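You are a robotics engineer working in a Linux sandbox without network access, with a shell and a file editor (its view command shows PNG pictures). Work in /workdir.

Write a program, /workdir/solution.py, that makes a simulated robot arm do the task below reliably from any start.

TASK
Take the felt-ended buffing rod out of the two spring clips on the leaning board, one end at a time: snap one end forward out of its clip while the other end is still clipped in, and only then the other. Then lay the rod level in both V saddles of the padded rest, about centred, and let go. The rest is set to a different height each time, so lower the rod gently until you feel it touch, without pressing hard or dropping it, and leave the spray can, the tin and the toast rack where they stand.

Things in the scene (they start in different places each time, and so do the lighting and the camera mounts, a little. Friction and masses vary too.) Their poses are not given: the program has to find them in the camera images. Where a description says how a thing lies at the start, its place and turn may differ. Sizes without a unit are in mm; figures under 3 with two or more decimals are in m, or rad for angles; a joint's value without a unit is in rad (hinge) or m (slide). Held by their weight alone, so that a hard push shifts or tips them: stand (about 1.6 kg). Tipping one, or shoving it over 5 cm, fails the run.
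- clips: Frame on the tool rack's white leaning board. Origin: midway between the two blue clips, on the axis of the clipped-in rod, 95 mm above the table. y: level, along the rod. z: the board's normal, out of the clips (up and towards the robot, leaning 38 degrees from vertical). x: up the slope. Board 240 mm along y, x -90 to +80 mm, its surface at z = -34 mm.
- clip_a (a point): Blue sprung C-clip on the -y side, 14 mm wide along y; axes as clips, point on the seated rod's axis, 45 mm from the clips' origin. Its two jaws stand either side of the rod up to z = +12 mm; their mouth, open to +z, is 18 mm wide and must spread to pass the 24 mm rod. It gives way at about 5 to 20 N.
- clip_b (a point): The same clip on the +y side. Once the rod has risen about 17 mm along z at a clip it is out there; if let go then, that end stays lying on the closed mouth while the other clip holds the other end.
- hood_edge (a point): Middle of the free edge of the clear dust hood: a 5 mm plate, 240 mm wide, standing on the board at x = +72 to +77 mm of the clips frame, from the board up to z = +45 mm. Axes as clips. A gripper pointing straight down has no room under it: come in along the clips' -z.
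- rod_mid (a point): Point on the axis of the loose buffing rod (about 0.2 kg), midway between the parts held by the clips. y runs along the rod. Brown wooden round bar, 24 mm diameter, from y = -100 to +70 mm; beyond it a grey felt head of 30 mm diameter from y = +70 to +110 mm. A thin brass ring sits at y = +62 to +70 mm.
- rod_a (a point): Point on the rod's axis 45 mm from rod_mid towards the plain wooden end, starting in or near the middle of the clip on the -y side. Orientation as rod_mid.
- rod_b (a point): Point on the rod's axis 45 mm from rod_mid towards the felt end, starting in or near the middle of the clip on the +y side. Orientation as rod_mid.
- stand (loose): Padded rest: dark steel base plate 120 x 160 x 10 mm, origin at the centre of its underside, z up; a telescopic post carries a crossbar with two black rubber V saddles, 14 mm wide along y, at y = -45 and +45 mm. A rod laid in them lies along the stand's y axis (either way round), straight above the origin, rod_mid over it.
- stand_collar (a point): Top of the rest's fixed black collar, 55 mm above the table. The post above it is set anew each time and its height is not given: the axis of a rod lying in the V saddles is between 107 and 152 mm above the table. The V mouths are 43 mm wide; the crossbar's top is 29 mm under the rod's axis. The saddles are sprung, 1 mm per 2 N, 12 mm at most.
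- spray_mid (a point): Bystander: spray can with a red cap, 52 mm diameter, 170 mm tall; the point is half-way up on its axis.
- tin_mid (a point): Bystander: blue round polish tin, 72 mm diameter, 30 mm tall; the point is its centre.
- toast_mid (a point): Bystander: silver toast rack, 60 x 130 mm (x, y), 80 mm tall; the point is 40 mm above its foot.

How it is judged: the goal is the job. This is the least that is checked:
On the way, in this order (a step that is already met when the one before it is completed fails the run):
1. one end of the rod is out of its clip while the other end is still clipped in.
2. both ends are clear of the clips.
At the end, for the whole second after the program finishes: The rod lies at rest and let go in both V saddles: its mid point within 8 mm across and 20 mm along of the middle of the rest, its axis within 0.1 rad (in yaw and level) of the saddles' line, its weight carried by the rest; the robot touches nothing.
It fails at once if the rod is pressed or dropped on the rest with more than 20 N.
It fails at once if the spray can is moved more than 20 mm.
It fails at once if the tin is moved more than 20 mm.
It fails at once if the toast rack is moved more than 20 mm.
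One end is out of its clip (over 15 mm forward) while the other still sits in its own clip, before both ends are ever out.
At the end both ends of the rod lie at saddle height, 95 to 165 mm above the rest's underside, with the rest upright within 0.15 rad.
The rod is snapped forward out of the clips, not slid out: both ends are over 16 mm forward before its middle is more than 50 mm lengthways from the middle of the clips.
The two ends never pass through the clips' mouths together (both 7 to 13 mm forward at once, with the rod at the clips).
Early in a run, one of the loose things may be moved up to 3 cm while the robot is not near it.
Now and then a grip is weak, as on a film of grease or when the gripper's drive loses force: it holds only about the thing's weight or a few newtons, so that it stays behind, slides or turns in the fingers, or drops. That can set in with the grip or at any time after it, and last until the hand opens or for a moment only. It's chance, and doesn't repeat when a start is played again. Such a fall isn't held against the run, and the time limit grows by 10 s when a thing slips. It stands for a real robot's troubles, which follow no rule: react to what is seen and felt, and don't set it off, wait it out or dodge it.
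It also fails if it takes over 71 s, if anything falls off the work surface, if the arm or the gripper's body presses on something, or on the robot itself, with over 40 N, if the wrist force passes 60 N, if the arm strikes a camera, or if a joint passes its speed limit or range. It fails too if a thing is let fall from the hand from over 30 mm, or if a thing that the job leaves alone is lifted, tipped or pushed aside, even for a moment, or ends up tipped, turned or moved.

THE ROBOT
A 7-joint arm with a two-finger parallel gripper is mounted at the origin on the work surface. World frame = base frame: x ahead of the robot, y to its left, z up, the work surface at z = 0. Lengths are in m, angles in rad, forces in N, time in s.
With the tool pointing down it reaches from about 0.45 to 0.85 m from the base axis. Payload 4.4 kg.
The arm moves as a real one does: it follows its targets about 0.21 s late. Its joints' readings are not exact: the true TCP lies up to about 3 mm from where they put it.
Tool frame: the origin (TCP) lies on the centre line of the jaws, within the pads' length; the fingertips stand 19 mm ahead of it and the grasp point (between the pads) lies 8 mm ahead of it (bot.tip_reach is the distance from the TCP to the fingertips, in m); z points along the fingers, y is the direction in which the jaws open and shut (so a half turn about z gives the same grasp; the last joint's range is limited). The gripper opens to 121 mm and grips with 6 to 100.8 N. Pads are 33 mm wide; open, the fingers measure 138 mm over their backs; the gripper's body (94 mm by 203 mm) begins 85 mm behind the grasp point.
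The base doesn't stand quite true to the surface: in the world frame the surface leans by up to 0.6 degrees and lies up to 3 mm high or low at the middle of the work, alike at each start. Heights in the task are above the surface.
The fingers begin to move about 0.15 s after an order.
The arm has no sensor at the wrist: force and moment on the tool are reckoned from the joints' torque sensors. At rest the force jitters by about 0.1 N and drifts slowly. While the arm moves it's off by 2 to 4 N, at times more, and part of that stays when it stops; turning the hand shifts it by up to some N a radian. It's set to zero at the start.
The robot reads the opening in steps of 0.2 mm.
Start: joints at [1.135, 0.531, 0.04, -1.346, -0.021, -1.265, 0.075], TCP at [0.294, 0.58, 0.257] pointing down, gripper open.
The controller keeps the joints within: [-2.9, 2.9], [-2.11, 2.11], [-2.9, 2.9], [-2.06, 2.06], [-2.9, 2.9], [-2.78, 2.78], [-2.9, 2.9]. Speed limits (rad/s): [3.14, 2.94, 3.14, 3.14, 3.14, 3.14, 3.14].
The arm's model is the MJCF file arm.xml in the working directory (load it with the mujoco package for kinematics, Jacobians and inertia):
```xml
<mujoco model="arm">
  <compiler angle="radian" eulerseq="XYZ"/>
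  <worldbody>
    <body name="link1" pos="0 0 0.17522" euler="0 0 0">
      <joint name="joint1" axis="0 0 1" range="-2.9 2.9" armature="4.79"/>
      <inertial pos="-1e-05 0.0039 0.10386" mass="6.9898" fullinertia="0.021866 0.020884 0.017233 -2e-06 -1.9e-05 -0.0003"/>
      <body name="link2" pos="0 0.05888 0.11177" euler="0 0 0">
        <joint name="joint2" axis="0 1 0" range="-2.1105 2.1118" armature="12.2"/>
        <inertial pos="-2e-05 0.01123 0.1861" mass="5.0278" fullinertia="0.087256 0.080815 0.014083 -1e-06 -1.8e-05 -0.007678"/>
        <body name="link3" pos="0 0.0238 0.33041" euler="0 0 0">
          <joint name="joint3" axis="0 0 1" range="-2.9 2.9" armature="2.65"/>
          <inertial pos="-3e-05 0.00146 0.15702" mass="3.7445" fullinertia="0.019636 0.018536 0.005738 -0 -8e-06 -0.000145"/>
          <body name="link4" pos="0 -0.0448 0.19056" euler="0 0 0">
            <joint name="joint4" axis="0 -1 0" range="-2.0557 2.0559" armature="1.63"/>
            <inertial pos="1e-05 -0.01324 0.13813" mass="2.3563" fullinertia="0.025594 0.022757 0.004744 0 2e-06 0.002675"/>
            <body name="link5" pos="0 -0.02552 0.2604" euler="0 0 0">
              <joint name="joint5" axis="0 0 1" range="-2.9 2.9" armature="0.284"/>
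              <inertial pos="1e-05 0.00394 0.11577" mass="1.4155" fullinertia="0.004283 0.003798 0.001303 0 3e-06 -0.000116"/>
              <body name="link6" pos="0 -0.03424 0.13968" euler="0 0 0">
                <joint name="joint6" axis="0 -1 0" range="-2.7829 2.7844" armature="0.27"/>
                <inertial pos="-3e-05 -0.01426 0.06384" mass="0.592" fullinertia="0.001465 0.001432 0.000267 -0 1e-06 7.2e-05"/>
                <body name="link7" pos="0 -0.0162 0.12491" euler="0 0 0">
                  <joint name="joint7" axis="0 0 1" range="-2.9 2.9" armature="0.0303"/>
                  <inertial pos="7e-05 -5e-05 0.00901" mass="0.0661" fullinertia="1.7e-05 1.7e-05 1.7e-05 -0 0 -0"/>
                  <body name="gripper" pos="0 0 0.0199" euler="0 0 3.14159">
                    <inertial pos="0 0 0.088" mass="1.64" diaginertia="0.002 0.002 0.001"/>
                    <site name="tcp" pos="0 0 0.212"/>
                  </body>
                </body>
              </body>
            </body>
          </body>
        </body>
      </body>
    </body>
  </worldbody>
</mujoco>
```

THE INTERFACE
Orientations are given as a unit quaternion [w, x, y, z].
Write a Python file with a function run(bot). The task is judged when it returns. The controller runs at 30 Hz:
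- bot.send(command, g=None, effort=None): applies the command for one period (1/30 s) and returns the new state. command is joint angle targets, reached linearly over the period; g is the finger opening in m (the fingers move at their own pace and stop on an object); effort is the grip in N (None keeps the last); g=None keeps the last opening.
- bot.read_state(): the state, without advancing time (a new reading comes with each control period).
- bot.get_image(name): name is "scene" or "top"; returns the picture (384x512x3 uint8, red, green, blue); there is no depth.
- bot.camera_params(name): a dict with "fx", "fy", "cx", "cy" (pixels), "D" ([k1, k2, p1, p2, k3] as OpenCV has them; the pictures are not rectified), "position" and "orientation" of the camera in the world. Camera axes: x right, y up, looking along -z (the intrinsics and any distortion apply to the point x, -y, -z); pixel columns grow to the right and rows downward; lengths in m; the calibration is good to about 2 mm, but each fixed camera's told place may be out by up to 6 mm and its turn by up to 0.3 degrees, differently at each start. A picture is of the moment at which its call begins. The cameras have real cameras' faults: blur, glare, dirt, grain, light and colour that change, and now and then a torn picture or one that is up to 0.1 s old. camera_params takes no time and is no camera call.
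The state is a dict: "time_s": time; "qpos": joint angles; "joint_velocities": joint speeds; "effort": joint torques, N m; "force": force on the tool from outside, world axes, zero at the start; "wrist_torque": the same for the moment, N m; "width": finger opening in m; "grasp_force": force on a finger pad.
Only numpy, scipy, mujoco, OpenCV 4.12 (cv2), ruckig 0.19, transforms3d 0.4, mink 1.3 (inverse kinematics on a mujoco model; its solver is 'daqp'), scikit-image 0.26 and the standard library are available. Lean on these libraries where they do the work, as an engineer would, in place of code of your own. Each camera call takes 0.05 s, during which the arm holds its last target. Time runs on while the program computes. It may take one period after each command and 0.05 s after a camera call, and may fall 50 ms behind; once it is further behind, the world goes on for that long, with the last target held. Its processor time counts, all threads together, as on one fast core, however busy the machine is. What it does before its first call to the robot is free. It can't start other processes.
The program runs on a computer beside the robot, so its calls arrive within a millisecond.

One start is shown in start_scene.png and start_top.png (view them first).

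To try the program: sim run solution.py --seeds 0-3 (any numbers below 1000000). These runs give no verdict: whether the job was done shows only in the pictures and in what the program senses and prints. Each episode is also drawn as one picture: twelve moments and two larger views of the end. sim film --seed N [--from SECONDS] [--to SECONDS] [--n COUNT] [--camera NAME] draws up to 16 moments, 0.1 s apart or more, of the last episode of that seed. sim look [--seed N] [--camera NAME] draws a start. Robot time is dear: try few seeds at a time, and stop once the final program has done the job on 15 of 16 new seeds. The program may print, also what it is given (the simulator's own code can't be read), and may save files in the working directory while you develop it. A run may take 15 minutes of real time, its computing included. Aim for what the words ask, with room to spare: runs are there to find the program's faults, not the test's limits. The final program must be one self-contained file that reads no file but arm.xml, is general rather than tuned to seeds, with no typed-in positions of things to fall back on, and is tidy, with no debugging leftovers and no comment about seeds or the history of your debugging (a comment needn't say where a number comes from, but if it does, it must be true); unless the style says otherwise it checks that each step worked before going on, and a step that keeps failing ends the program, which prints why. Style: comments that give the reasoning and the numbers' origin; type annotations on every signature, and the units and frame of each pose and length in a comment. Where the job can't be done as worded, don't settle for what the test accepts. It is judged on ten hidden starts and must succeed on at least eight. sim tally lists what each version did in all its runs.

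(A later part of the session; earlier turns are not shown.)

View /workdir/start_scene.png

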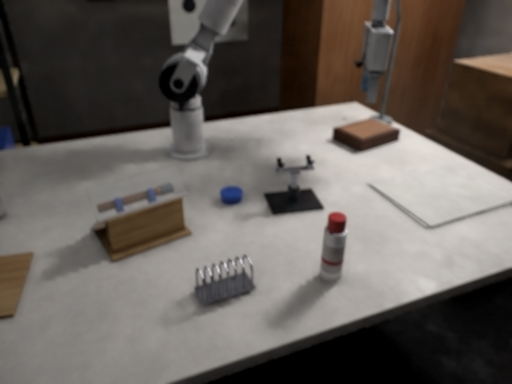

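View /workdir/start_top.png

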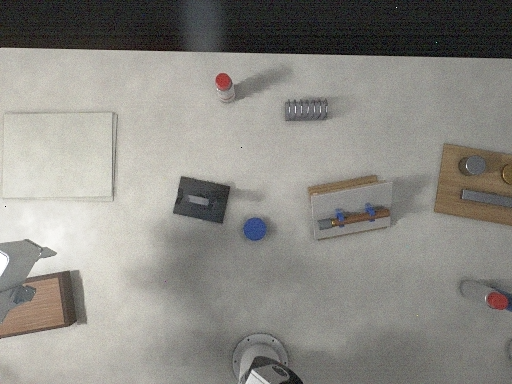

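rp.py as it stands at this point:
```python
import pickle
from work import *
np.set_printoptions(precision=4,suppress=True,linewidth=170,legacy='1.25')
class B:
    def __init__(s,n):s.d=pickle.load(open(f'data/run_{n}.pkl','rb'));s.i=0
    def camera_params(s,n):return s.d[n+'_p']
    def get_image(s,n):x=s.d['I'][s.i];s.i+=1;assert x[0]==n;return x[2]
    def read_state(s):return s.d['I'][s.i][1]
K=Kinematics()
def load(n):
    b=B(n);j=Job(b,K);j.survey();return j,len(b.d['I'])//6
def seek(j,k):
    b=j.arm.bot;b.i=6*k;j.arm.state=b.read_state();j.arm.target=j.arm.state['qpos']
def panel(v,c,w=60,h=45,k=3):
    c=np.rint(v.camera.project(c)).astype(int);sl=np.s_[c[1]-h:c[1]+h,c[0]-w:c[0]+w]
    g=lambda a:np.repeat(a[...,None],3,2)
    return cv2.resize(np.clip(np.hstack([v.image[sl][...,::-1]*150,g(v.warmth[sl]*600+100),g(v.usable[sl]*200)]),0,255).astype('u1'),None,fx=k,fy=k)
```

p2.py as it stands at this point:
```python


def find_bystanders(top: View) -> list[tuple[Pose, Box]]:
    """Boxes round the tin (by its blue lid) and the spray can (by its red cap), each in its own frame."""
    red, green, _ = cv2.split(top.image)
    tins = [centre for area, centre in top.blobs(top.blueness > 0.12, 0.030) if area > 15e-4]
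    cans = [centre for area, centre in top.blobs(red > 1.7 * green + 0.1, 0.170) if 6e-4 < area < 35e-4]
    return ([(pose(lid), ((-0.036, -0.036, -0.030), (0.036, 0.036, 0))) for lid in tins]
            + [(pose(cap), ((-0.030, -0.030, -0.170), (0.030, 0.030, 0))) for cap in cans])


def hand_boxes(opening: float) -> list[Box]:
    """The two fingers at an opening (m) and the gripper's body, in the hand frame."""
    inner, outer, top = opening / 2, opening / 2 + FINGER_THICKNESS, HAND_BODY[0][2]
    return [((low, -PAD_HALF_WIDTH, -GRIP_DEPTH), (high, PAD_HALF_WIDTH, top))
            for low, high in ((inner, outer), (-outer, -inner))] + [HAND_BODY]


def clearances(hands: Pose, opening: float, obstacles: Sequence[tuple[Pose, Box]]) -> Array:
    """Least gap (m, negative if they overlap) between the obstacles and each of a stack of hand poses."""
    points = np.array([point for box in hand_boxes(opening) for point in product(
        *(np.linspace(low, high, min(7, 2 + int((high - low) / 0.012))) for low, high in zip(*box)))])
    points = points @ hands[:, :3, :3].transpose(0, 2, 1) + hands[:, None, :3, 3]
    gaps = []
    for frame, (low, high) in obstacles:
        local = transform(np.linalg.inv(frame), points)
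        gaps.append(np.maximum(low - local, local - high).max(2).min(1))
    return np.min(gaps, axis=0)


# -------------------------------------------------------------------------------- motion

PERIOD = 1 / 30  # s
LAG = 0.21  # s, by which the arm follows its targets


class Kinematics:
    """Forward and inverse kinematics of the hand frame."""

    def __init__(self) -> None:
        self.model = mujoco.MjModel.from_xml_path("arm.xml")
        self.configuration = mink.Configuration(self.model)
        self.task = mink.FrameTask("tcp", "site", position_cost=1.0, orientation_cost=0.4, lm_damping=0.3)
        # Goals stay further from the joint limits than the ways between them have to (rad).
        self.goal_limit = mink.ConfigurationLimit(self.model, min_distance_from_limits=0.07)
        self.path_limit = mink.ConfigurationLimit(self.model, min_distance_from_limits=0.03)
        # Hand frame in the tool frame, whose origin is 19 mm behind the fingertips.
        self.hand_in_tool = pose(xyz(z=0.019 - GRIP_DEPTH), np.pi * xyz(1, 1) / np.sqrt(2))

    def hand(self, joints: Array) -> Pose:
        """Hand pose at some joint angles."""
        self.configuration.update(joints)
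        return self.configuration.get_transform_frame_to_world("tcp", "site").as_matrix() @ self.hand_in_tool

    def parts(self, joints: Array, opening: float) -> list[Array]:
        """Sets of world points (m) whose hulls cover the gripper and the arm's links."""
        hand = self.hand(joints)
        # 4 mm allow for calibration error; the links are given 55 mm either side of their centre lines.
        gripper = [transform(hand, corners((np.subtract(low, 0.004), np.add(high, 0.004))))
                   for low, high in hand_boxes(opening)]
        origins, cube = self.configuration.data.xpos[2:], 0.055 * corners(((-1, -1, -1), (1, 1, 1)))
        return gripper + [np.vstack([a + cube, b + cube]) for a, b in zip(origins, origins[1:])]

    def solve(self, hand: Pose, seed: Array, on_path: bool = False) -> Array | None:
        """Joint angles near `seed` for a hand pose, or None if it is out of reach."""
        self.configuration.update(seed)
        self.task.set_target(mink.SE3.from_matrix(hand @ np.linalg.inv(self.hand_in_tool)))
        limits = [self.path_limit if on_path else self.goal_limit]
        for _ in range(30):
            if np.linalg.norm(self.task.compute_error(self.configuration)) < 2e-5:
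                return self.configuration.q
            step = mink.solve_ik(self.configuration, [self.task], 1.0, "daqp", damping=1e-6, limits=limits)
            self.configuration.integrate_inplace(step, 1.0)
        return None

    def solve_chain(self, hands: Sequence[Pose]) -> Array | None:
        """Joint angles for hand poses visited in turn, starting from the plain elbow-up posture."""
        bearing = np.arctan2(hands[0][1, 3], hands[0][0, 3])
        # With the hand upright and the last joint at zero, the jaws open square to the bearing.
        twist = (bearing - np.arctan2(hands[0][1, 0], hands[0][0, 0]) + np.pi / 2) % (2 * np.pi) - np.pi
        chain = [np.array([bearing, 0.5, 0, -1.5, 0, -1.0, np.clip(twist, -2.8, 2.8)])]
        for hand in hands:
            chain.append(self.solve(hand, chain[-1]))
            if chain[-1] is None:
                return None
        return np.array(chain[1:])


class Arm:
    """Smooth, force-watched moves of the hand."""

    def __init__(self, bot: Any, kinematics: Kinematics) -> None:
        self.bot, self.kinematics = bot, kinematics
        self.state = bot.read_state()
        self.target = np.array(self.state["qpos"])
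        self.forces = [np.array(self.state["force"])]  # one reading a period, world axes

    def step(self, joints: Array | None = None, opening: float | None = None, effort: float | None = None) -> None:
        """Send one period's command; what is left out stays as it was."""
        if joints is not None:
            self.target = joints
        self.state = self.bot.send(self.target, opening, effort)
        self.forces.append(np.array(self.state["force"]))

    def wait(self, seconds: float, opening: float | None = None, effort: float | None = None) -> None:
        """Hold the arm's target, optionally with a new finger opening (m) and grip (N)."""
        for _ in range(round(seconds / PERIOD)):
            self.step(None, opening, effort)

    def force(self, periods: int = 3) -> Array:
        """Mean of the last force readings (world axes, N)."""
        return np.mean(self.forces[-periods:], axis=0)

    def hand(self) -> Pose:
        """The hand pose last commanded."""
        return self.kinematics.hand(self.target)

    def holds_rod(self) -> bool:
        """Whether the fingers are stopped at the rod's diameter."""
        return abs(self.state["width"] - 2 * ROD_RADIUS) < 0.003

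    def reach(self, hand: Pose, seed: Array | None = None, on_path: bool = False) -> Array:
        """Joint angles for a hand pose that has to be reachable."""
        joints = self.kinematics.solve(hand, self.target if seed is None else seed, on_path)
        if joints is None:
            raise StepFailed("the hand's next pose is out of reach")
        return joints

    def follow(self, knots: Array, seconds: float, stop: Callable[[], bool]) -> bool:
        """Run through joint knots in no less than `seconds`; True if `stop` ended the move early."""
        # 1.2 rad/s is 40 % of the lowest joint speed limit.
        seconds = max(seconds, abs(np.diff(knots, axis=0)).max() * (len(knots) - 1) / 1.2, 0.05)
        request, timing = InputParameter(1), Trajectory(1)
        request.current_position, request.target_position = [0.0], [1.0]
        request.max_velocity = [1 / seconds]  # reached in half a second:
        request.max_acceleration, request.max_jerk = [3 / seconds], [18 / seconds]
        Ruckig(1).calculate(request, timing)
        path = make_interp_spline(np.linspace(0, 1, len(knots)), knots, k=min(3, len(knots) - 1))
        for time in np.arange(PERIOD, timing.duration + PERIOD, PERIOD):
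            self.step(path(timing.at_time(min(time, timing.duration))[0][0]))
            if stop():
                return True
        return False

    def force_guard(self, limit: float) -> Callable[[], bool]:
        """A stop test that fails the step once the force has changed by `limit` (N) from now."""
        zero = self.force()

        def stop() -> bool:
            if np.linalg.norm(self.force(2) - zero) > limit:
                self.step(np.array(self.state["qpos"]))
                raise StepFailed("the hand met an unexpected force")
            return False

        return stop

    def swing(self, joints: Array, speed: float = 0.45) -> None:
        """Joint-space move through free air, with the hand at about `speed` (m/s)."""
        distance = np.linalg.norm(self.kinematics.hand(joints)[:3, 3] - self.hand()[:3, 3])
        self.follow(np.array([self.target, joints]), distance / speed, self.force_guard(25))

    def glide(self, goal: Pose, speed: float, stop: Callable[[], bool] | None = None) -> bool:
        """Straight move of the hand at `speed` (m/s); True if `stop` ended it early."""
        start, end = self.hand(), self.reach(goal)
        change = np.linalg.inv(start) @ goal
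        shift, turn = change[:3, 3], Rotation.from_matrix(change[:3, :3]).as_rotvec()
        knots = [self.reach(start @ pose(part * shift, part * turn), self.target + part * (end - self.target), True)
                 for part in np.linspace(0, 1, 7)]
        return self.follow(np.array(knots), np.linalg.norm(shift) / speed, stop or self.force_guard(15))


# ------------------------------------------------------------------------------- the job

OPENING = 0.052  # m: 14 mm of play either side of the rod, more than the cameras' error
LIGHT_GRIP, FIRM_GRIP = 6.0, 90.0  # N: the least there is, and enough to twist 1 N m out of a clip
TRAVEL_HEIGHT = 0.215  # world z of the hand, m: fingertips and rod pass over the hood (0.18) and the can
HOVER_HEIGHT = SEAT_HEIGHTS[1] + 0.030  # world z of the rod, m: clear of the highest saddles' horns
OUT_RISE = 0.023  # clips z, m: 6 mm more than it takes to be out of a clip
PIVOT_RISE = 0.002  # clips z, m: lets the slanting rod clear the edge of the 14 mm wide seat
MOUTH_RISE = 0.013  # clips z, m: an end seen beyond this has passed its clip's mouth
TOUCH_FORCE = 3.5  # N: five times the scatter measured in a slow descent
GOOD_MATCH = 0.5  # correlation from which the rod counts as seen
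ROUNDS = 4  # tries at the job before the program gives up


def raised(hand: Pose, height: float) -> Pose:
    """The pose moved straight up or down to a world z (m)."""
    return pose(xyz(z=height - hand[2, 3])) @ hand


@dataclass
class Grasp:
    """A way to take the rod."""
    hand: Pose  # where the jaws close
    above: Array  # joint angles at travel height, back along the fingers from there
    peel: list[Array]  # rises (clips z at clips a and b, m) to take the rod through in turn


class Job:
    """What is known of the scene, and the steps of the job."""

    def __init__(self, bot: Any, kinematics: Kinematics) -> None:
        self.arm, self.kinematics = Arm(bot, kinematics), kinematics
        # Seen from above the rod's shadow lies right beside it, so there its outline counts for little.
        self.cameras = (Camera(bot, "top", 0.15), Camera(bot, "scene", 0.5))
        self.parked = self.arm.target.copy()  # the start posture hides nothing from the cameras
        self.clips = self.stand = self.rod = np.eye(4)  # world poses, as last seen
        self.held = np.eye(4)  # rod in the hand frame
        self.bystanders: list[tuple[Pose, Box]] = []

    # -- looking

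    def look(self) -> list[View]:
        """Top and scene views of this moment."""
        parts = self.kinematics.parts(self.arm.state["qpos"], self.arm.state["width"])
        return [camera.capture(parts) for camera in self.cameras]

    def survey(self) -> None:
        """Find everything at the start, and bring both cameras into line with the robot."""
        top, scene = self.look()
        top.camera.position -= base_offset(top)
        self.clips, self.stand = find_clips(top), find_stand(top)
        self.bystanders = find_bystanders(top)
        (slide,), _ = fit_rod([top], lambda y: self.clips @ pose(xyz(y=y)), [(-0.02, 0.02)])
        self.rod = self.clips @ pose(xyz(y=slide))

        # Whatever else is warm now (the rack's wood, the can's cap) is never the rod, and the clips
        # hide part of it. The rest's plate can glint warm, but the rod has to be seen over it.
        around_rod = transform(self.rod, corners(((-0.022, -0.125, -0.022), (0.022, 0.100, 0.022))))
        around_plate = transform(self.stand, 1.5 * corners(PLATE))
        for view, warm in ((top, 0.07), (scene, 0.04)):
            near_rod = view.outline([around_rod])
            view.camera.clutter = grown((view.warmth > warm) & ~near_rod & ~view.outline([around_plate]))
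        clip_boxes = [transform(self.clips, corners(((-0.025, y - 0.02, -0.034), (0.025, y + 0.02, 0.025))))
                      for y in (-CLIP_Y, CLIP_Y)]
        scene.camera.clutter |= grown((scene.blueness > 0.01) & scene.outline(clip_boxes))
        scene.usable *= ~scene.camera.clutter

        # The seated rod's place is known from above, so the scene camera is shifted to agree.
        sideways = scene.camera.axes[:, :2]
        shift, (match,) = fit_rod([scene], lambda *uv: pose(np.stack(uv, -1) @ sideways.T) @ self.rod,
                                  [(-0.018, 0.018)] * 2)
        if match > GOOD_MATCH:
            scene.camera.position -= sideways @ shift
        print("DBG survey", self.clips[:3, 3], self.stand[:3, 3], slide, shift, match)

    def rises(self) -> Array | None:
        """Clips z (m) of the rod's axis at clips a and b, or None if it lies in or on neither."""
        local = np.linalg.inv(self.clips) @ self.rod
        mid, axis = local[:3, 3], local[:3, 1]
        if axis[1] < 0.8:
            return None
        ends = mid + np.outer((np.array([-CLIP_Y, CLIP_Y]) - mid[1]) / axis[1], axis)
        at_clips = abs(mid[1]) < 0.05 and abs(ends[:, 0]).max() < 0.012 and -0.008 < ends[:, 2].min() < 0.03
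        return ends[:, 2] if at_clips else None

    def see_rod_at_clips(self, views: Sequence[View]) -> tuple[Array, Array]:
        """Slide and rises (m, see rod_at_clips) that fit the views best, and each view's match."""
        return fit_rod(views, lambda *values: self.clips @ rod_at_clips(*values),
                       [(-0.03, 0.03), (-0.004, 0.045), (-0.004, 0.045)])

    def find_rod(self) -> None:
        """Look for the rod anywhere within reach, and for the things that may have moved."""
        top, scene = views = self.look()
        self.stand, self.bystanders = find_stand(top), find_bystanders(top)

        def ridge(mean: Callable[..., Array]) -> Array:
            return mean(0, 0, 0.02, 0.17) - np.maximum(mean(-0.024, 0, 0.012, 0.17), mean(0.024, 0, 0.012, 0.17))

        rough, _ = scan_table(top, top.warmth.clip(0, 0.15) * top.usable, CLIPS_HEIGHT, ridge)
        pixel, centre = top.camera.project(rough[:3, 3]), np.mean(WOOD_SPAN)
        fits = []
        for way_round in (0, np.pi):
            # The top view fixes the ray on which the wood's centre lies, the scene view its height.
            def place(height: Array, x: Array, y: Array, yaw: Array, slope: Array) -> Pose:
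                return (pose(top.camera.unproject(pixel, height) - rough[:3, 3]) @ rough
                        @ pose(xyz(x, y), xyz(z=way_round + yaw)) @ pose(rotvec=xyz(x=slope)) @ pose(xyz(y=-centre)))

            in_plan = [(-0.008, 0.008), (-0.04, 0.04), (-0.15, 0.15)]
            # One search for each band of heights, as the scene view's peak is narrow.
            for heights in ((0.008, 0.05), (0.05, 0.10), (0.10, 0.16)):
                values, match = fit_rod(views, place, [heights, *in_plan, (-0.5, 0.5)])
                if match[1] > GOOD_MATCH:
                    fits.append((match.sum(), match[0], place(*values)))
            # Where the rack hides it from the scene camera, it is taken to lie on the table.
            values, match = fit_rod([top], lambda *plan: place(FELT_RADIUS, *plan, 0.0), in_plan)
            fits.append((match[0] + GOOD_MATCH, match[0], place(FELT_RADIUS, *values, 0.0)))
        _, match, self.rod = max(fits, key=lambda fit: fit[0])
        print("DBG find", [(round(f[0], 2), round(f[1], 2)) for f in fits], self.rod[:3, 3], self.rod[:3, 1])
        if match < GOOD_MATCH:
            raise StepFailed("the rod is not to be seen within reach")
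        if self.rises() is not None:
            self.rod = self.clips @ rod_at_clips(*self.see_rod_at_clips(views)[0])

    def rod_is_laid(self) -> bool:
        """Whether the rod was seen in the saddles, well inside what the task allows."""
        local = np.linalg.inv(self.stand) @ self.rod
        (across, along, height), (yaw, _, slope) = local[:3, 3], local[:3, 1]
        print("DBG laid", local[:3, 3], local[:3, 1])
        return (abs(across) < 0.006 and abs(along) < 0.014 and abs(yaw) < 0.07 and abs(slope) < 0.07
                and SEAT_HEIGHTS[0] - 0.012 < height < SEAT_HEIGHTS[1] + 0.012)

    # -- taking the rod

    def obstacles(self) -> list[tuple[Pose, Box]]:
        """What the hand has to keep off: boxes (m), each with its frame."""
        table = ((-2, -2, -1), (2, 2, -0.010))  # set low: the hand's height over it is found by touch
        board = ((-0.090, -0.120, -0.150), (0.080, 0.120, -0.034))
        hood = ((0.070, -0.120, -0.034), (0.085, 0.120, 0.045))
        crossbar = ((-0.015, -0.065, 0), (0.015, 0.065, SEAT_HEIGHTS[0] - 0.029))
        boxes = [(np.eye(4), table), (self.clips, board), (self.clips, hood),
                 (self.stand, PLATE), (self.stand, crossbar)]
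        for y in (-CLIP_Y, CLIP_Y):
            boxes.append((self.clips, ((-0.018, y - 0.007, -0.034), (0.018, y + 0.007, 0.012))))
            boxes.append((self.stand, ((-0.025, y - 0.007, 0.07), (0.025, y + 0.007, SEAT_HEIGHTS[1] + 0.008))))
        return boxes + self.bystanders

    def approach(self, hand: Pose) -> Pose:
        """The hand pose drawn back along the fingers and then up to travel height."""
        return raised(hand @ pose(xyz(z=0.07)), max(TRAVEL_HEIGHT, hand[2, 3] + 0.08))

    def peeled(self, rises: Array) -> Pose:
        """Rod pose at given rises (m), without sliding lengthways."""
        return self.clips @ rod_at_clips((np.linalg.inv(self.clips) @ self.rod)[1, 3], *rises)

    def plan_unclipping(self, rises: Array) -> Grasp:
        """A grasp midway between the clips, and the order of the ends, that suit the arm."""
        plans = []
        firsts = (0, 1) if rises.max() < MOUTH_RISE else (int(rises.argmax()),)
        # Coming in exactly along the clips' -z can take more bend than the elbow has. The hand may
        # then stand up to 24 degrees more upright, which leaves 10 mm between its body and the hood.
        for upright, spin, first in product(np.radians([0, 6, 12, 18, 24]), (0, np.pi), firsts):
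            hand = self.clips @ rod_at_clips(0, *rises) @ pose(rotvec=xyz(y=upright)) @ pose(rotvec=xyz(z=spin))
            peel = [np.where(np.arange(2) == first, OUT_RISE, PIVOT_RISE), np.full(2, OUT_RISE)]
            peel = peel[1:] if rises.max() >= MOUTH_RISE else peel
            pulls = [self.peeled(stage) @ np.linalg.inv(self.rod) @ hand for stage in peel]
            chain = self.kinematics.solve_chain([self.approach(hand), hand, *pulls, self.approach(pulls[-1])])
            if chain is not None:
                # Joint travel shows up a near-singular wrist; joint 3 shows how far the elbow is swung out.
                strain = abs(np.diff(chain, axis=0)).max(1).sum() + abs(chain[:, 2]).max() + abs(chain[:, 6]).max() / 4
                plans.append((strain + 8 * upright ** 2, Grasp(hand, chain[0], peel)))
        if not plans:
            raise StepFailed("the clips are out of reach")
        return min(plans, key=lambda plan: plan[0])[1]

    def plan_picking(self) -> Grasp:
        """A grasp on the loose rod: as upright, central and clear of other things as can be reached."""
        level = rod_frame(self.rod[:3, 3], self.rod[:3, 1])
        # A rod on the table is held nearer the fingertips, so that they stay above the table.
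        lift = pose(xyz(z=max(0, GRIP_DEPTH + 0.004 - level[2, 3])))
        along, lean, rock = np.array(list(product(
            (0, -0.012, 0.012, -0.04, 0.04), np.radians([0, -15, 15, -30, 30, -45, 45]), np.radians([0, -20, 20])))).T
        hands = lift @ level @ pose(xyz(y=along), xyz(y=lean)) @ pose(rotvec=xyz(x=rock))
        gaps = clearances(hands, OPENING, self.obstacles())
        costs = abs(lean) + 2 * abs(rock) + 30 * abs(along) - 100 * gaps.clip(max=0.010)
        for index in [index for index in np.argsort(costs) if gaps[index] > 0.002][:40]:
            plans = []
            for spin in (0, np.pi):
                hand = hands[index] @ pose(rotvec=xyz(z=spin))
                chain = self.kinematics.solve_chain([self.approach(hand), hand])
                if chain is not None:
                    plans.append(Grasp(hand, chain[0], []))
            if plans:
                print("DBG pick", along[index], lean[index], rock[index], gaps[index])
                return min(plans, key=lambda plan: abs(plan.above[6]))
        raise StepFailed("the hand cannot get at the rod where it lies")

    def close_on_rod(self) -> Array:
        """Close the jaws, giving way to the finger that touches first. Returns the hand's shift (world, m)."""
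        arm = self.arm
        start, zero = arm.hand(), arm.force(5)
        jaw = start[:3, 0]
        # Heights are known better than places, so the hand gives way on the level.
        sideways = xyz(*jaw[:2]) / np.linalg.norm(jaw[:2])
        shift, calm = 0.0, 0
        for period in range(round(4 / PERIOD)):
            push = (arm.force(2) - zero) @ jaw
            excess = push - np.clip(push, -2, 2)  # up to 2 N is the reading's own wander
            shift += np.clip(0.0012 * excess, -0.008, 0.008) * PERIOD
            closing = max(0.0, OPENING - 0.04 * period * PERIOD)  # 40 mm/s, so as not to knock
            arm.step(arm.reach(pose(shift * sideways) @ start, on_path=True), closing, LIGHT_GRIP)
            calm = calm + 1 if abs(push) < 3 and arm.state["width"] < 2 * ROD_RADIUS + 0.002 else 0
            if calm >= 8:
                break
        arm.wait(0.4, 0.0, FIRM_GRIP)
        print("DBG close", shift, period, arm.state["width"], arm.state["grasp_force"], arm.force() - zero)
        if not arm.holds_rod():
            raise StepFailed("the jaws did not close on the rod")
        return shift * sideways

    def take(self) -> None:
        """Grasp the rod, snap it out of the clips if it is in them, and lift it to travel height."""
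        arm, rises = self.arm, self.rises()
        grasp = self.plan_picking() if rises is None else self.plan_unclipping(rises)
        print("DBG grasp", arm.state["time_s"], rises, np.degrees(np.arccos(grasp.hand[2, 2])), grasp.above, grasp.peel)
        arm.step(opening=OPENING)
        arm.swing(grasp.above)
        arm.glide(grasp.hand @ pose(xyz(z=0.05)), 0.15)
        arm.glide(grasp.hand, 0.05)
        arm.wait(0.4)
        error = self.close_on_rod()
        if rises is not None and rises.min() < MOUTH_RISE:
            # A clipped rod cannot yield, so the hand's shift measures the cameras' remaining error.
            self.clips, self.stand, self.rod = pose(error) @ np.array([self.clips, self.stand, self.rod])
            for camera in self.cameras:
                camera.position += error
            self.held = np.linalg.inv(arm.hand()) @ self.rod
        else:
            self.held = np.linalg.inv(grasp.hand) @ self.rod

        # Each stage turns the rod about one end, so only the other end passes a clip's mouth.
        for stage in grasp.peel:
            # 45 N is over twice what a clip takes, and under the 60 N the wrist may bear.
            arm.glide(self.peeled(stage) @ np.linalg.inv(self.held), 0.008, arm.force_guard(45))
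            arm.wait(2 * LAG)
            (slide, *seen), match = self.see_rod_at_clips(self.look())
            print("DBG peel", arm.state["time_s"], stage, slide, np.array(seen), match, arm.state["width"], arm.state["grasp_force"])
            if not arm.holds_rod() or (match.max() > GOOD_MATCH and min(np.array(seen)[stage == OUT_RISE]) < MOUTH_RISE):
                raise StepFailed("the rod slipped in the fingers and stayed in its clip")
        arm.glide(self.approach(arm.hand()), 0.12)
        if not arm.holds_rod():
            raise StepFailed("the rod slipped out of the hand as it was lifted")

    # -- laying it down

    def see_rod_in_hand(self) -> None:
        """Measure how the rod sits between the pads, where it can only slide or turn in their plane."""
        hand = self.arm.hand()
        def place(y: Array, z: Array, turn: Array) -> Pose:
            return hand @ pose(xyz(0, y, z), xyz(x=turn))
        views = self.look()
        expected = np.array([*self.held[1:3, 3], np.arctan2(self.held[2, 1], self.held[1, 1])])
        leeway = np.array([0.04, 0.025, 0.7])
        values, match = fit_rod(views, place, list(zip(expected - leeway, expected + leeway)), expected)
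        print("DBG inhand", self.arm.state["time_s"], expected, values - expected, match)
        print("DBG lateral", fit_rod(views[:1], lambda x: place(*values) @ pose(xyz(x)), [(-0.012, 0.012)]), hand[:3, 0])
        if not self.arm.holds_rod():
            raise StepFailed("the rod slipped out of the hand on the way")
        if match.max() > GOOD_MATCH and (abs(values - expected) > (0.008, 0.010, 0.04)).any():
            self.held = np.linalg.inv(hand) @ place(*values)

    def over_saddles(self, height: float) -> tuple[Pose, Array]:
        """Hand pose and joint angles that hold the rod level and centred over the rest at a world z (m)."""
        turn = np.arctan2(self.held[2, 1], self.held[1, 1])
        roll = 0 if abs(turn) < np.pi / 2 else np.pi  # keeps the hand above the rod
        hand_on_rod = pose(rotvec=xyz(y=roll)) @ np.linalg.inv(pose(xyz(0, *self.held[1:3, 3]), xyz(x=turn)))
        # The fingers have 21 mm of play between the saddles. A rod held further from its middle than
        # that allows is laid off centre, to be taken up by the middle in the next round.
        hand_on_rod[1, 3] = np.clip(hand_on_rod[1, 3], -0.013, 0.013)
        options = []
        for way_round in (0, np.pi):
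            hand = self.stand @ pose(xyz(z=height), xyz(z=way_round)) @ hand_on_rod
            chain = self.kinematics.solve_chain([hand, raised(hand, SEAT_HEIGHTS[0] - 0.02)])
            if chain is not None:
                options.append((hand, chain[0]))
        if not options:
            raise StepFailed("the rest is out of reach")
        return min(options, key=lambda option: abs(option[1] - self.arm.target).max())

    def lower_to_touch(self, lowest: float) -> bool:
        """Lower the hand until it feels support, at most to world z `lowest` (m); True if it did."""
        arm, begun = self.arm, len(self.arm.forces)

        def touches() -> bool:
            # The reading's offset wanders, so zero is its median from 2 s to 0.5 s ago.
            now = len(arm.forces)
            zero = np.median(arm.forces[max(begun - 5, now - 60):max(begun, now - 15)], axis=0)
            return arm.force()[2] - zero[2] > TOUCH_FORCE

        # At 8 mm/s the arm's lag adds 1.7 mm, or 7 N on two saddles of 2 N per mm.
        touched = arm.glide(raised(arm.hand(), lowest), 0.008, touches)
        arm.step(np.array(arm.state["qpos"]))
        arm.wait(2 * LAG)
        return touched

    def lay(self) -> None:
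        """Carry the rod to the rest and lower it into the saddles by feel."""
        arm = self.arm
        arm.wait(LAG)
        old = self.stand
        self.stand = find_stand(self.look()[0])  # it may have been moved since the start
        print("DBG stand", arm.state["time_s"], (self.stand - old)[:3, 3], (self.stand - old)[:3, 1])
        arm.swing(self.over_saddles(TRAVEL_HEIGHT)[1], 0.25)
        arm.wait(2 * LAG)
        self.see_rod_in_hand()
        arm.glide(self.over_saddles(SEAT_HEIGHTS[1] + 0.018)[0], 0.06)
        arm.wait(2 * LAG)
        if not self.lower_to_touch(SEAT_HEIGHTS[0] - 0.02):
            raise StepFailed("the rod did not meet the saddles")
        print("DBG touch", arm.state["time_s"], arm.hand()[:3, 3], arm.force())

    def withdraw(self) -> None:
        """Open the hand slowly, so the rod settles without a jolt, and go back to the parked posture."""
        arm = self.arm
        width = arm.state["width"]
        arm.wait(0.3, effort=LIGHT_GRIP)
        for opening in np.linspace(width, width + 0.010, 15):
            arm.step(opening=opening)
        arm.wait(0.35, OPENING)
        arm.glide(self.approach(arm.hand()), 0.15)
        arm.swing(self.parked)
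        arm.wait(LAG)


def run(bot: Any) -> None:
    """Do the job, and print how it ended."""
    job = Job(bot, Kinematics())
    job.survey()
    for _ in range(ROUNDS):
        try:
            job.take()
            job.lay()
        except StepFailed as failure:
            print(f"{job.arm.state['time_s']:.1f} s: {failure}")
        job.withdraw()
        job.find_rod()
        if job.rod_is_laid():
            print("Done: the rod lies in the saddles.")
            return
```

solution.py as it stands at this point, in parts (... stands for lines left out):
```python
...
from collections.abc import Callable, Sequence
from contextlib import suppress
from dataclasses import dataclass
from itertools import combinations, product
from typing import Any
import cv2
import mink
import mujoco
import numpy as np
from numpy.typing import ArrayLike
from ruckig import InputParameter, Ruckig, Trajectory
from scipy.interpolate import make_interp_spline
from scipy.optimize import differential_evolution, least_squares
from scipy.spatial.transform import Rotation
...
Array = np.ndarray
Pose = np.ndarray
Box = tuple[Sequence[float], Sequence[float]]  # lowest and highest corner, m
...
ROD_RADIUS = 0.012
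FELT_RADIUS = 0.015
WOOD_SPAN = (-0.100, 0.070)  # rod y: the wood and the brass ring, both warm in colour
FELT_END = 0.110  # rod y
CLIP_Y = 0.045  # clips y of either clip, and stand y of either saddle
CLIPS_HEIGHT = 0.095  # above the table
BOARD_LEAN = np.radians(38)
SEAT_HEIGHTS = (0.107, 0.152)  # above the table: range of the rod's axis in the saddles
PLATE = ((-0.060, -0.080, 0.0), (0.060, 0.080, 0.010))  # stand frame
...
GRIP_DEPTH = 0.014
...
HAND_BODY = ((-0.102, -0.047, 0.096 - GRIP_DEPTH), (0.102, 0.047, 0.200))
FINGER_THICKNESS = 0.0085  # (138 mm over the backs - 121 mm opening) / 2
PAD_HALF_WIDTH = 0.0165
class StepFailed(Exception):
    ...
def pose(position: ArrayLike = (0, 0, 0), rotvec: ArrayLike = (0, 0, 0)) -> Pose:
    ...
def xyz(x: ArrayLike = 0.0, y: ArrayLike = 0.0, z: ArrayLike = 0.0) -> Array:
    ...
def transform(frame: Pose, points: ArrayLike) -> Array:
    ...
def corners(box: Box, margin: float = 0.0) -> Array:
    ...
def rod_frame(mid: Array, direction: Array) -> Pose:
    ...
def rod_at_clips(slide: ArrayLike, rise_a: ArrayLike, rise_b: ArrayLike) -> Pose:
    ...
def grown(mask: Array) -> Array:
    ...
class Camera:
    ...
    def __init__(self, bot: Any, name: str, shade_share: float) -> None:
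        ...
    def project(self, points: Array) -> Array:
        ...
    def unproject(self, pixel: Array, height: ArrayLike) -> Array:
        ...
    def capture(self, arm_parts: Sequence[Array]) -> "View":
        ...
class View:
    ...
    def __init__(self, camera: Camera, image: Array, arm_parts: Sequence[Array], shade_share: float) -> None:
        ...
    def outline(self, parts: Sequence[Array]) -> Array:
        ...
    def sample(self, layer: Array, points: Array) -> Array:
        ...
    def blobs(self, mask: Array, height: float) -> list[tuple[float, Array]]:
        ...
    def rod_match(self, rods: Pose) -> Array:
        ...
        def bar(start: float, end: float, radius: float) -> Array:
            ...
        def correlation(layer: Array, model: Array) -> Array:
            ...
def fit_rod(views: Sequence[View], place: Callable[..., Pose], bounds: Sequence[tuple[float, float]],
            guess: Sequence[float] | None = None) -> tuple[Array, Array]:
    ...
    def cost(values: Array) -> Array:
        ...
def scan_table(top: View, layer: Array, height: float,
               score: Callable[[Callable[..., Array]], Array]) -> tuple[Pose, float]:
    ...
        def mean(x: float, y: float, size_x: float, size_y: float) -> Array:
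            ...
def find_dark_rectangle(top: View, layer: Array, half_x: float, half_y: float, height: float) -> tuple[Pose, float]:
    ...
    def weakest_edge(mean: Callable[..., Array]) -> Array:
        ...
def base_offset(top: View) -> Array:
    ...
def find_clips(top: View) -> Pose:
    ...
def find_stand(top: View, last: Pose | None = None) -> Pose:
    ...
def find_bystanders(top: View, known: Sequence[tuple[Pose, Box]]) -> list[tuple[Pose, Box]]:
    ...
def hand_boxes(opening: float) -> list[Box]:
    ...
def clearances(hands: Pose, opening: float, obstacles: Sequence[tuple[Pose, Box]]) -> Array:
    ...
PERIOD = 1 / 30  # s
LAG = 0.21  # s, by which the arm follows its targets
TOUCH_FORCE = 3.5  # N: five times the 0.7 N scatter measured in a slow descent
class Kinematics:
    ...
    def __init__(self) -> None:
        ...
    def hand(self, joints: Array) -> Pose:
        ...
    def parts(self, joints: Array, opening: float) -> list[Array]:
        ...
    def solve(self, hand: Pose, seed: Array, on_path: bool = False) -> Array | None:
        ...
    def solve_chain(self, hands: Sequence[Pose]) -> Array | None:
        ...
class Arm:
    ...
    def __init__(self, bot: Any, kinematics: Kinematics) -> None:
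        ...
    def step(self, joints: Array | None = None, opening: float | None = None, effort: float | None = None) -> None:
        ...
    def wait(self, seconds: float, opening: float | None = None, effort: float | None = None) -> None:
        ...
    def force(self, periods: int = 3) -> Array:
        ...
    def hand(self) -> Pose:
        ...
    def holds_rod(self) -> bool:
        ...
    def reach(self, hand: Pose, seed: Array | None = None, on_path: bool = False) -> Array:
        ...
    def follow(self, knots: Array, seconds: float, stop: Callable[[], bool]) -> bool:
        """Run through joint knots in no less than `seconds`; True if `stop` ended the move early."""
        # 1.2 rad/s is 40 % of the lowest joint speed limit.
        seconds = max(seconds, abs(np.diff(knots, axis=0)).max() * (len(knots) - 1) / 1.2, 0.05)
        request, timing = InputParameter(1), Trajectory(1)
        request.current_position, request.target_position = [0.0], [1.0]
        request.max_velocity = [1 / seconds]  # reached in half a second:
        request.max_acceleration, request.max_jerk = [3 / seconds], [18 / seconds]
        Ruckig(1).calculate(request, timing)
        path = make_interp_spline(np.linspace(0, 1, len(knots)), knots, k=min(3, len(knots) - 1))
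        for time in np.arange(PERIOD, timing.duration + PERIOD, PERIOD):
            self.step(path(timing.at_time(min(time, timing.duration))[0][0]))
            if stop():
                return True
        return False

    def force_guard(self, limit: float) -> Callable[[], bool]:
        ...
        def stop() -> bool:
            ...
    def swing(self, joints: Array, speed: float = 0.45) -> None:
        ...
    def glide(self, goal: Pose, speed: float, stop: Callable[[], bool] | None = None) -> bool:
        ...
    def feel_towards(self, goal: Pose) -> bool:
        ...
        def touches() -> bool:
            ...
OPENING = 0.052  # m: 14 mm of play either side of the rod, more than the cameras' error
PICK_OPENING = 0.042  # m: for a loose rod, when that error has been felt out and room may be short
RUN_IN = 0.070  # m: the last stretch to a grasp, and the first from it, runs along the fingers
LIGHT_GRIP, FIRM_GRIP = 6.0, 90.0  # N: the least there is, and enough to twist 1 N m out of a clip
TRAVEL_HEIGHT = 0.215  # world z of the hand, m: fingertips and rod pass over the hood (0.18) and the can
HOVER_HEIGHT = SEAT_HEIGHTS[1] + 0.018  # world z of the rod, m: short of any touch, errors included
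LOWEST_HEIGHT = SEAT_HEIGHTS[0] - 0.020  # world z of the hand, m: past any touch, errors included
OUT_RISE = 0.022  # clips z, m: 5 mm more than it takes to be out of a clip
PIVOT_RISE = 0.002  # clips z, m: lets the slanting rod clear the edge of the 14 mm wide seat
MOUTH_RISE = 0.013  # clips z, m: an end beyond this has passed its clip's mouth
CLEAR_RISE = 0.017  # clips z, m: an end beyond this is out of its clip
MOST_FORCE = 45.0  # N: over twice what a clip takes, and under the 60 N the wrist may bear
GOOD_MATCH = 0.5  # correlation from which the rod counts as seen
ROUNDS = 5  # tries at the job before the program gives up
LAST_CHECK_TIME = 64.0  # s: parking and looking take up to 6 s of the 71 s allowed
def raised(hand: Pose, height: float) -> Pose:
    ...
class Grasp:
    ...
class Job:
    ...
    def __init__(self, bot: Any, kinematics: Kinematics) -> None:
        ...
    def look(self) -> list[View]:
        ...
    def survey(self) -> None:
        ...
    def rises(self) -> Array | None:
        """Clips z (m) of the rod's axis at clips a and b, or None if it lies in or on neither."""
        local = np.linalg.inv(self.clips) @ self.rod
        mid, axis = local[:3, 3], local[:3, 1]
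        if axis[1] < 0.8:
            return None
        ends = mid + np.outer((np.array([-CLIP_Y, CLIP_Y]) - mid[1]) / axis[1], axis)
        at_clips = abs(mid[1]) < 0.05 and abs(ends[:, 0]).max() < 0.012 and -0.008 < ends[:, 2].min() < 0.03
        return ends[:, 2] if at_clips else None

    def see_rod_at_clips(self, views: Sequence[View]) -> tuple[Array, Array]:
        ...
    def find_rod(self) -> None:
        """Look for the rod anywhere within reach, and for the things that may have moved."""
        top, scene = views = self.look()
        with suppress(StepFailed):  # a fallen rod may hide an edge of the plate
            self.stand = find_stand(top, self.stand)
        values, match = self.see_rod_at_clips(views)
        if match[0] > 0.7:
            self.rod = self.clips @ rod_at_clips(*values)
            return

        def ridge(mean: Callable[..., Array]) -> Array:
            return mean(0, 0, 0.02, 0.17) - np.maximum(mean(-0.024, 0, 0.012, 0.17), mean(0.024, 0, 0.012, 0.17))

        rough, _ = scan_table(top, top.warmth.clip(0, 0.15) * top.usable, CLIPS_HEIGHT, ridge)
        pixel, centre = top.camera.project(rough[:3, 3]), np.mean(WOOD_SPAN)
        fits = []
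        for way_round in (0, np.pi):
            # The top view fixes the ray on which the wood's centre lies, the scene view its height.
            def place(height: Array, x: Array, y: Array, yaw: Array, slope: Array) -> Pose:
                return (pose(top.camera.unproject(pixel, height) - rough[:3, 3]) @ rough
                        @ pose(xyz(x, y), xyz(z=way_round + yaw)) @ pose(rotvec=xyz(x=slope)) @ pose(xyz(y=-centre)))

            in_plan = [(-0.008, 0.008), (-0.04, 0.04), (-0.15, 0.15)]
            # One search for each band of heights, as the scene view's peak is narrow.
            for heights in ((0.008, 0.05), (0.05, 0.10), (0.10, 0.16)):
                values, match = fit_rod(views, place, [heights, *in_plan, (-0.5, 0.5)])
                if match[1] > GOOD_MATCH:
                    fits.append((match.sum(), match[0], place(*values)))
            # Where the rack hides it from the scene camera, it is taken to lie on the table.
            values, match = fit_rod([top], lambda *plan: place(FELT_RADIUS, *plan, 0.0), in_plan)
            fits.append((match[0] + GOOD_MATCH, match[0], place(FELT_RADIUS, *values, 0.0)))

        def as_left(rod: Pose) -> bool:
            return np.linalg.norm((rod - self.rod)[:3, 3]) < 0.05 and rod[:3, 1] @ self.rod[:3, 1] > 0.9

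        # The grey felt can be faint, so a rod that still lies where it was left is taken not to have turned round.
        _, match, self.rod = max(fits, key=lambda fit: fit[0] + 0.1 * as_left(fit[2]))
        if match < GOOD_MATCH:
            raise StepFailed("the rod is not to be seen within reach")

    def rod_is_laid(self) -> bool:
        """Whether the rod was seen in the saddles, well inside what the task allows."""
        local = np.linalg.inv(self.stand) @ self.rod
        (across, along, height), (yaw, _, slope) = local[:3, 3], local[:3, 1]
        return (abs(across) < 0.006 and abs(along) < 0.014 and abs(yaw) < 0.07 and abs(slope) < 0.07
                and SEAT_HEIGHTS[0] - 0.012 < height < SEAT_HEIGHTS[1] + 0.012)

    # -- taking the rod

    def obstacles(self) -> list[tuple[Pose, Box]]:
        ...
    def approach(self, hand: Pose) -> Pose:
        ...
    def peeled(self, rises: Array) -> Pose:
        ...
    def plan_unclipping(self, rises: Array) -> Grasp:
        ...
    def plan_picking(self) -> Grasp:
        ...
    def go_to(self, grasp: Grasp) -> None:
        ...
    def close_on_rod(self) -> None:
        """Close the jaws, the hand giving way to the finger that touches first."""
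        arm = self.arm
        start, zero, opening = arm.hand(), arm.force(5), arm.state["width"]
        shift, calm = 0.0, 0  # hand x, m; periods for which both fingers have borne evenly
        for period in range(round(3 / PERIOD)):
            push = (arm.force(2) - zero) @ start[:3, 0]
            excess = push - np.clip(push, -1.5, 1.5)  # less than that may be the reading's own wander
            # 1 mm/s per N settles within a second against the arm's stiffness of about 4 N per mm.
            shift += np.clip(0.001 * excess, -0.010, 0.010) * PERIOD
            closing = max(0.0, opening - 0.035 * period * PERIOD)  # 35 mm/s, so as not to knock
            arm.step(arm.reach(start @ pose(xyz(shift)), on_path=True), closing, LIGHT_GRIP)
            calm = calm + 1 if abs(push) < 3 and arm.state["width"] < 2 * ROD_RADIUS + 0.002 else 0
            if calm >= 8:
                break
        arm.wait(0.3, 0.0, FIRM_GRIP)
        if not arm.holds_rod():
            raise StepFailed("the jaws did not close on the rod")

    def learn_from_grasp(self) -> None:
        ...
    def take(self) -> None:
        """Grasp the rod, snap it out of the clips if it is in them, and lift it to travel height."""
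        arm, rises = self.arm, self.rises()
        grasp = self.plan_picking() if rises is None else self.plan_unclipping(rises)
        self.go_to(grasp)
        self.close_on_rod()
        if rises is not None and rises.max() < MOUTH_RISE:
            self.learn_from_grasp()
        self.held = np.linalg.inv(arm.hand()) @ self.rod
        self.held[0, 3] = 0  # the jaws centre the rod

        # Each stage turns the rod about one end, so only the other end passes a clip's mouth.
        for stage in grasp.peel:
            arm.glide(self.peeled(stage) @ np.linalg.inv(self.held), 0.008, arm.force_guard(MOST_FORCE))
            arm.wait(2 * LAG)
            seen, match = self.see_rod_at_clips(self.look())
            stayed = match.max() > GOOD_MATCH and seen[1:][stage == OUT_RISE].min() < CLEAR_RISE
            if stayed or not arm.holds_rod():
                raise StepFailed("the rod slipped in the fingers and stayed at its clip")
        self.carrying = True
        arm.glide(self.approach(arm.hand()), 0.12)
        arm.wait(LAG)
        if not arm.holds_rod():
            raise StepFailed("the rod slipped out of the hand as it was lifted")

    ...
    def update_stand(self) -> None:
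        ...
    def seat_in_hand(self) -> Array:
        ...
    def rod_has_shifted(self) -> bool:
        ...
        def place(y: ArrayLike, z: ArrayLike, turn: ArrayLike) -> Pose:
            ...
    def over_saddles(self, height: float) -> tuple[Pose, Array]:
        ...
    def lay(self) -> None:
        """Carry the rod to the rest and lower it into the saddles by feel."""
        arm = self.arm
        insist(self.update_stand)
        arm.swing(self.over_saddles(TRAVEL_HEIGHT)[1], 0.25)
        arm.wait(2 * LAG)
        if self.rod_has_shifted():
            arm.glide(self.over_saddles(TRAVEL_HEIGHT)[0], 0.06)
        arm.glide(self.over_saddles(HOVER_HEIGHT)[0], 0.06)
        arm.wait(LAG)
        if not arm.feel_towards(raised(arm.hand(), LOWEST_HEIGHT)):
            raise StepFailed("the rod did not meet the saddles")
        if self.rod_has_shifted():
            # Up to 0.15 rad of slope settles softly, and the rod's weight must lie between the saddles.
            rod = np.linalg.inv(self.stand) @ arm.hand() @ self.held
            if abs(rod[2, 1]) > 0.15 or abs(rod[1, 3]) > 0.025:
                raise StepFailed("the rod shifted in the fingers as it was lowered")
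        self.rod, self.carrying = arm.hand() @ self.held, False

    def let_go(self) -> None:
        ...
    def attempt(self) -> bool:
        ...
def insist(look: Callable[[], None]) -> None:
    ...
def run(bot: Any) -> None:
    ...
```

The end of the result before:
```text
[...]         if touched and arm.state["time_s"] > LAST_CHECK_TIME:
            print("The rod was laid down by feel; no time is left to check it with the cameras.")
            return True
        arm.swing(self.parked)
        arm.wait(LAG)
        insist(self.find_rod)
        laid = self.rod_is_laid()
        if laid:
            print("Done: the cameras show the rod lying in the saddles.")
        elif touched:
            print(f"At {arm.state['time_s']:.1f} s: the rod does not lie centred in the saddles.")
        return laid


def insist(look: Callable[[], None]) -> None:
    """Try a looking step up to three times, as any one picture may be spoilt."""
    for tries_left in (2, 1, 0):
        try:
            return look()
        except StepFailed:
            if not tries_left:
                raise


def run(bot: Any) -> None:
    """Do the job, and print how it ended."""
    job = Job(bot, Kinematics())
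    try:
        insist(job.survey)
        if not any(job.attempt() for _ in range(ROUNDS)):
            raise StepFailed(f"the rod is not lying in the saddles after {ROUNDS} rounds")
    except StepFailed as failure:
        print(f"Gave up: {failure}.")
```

```bash
cd /workdir; python - <<'E'
s=open('work.py').read()
def rep(a,b):
    global s
    assert s.count(a)==1,(s.count(a),a)
    s=s.replace(a,b)
def between(a,b,c):
    global s
    i=s.index(a);j=s.index(b,i);s=s[:i]+c+s[j:]
al='''        def as_left(rod: Pose) -> bool:
            return np.linalg.norm((rod - self.rod)[:3, 3]) < 0.05 and rod[:3, 1] @ self.rod[:3, 1] > 0.9

'''
rep(al,"")
rep("        rough, _ = scan_table(top, top.warmth",'''        def as_left(rod: Pose) -> bool:
            moved = np.linalg.inv(self.rod) @ rod  # in the frame of the rod as last known
            return bool((abs(moved[:3, 3]) < (0.012, 0.025, 0.020)).all() and moved[1, 1] > 0.98)

        rough, _ = scan_table(top, top.warmth''')
between("            # Where the rack hides it","        # The grey felt can be faint",'''            # If the scene camera cannot make it out, it lies on the table or where it was left.
            for height in (FELT_RADIUS, self.rod[2, 3]):
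                values, match = fit_rod([top], lambda *plan: place(height, *plan, 0.0), in_plan)
                rod = place(height, *values, 0.0)
                if height == FELT_RADIUS or as_left(rod):
                    fits.append((match[0] + GOOD_MATCH, match[0], rod))

''')
rep("        fits = []\n","        fits = []  # of overall score, the top view's match and the rod's pose\n")
rep("and for the things that may have moved.","and again for the rest.")
rep("1 mm/s per N settles within a second against the arm's stiffness of about 4 N per mm.","1 mm/s per N is slow enough not to ring, given the arm's lag and its give of about 1 mm per 4 N.")
rep('''stayed at its clip")
''','''stayed at its clip")
            print(f"The rod stands {1000 * seen[1]:.0f} mm out of clip a and {1000 * seen[2]:.0f} mm out of clip b.")
''')
rep("Run through joint knots in no less than","Run through joint knots (rad) in no less than")
rep('''    def rod_is_laid(self) -> bool:
        """Whether the rod was seen in the saddles, well inside what the task allows."""
        local = np.linalg.inv(self.stand) @ self.rod
''','''    def rod_is_laid(self) -> bool:
        """Whether the rod was seen in the saddles, within about 70 % of the task's 8 mm, 20 mm and 0.1 rad."""
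        local = np.linalg.inv(self.stand) @ self.rod  # stand frame
''')
rep("        local = np.linalg.inv(self.clips) @ self.rod\n","        local = np.linalg.inv(self.clips) @ self.rod  # clips frame\n")
rep("rod = np.linalg.inv(self.stand) @ arm.hand() @ self.held\n","rod = np.linalg.inv(self.stand) @ arm.hand() @ self.held  # stand frame\n")
open('work.py','w').write(s)
E
grep -v DBG work.py > solution.py; awk 'length>120{print FILENAME": "FNR}' solution.py
python - <<'E' | grep -v -e "DBG survey" -e "DBG find"
from rp import *
import work
for n in (494086,476554,487977,501005,477606,486518,513682,473370):
    j,m=load(n);seek(j,m-1);j.find_rod();a=j.rod_is_laid()
    j.cameras[1].clutter=True;seek(j,m-1);j.find_rod();print(n,a,'scene blind:',j.rod_is_laid())
class Fake:
    def __init__(s,st):s.st=dict(st);s.Q=[]
    def send(s,q,g,e):s.Q.append(np.array(q));s.st=dict(s.st,qpos=np.array(q),width=g or s.st['width']);return s.st
rng=np.random.default_rng(0);R=[];j,m=load(494086)
for i in range(200):
    sg=rng.choice([-1,1]);c=(rng.uniform(.44,.7),sg*rng.uniform(.16,.32),.095);yaw=rng.uniform(-.32,.32)
    j.clips=pose(c,xyz(z=yaw))@pose(rotvec=xyz(y=-BOARD_LEAN));j.rod=j.clips;j.stand=pose((rng.uniform(.44,.72),-sg*rng.uniform(.09,.3),0),xyz(z=rng.uniform(-.4,.4)))
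    f=Fake(j.arm.state);A=j.arm;A.bot=f;A.target=j.parked
    try:
        g=j.plan_unclipping(np.zeros(2));j.go_to(g);j.held=np.linalg.inv(A.hand())@j.rod;n=len(f.Q)
        for s in g.peel:A.glide(j.peeled(s)@np.linalg.inv(j.held),.008)
        A.glide(j.approach(A.hand()),.12);n2=len(f.Q);A.swing(j.over_saddles(TRAVEL_HEIGHT)[1],.25);n3=len(f.Q);A.glide(j.over_saddles(HOVER_HEIGHT)[0],.06);A.glide(raised(A.hand(),LOWEST_HEIGHT),.1);A.glide(j.approach(A.hand()),.15);A.swing(j.parked)
    except StepFailed as e:print(np.round(c,3),round(yaw,2),j.stand[:2,3],e);continue
    H=np.array([K.hand(q) for q in f.Q]);hood=[(j.clips,((0.072,-0.12,-0.034),(0.077,0.12,0.045)))]
    ends=np.array([transform(h@j.held,xyz(y=np.array([-.1,.11]))) for h in H[n2:n3]])
    R.append((np.degrees(np.arccos(g.hand[2,2])),min(clearances(H[:n],OPENING,hood).min(),clearances(H[n:],.024,hood).min()),ends[...,2].min(),abs(np.diff(f.Q,axis=0)).max()*30,abs(np.array(f.Q)[:,2]).max()))
R=np.array(R);print(len(R),R.min(0),R.max(0))
for t in np.unique(R[:,0].round()):k=R[:,0].round()==t;print(t,k.sum(),R[k,1].min())
E
```

```text
DBG laid [ 0.0002 -0.0008  0.1046] [0.0067 0.9999 0.0082]
DBG laid [ 0.0002 -0.0048  0.1046] [0.0058 1.     0.    ]
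494086 True scene blind: True
DBG laid [ 0.0017 -0.0012  0.1447] [-0.0155 -0.9997 -0.02  ]
DBG laid [ 0.0023 -0.0004  0.1447] [-0.0043 -1.      0.    ]
476554 True scene blind: True
DBG laid [-0.0004  0.0016  0.1336] [0.0016 1.     0.0092]
DBG laid [-0.0004 -0.0006  0.1336] [0.0031 1.     0.    ]
487977 True scene blind: True
DBG laid [-0.0006  0.0001  0.1329] [ 0.005   1.     -0.0012]
DBG laid [-0.0005  0.0039  0.1329] [0.0025 1.     0.    ]
501005 True scene blind: True
DBG laid [0.0008 0.0009 0.1385] [0.0062 1.     0.0074]
DBG laid [ 0.0006 -0.0005  0.1385] [0.0048 1.     0.    ]
477606 True scene blind: True
DBG laid [0.0004 0.0002 0.1539] [0.007  1.     0.0009]
DBG laid [ 0.0005 -0.0008  0.1539] [0.0033 1.     0.    ]
486518 True scene blind: True
DBG laid [-0.0012  0.0017  0.1517] [ 0.0022  1.     -0.0043]
DBG laid [-0.0014  0.0008  0.1517] [-0.0027  1.      0.    ]
513682 True scene blind: True
DBG laid [-0.0009 -0.0012  0.1274] [0.0153 0.9997 0.0195]
DBG laid [-0.0008  0.0001  0.1274] [0.0016 1.     0.    ]
473370 True scene blind: True
200 [14.     -0.0084  0.1594  0.7282  0.1637] [38.      0.019   0.215   1.2     1.3016]
14.0 34 -0.008386140344503398
20.0 48 -0.003469295877540003
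26.0 49 0.0005130321699028523
32.0 61 0.0018522868214380164
38.0 8 0.0025038114167401926
```

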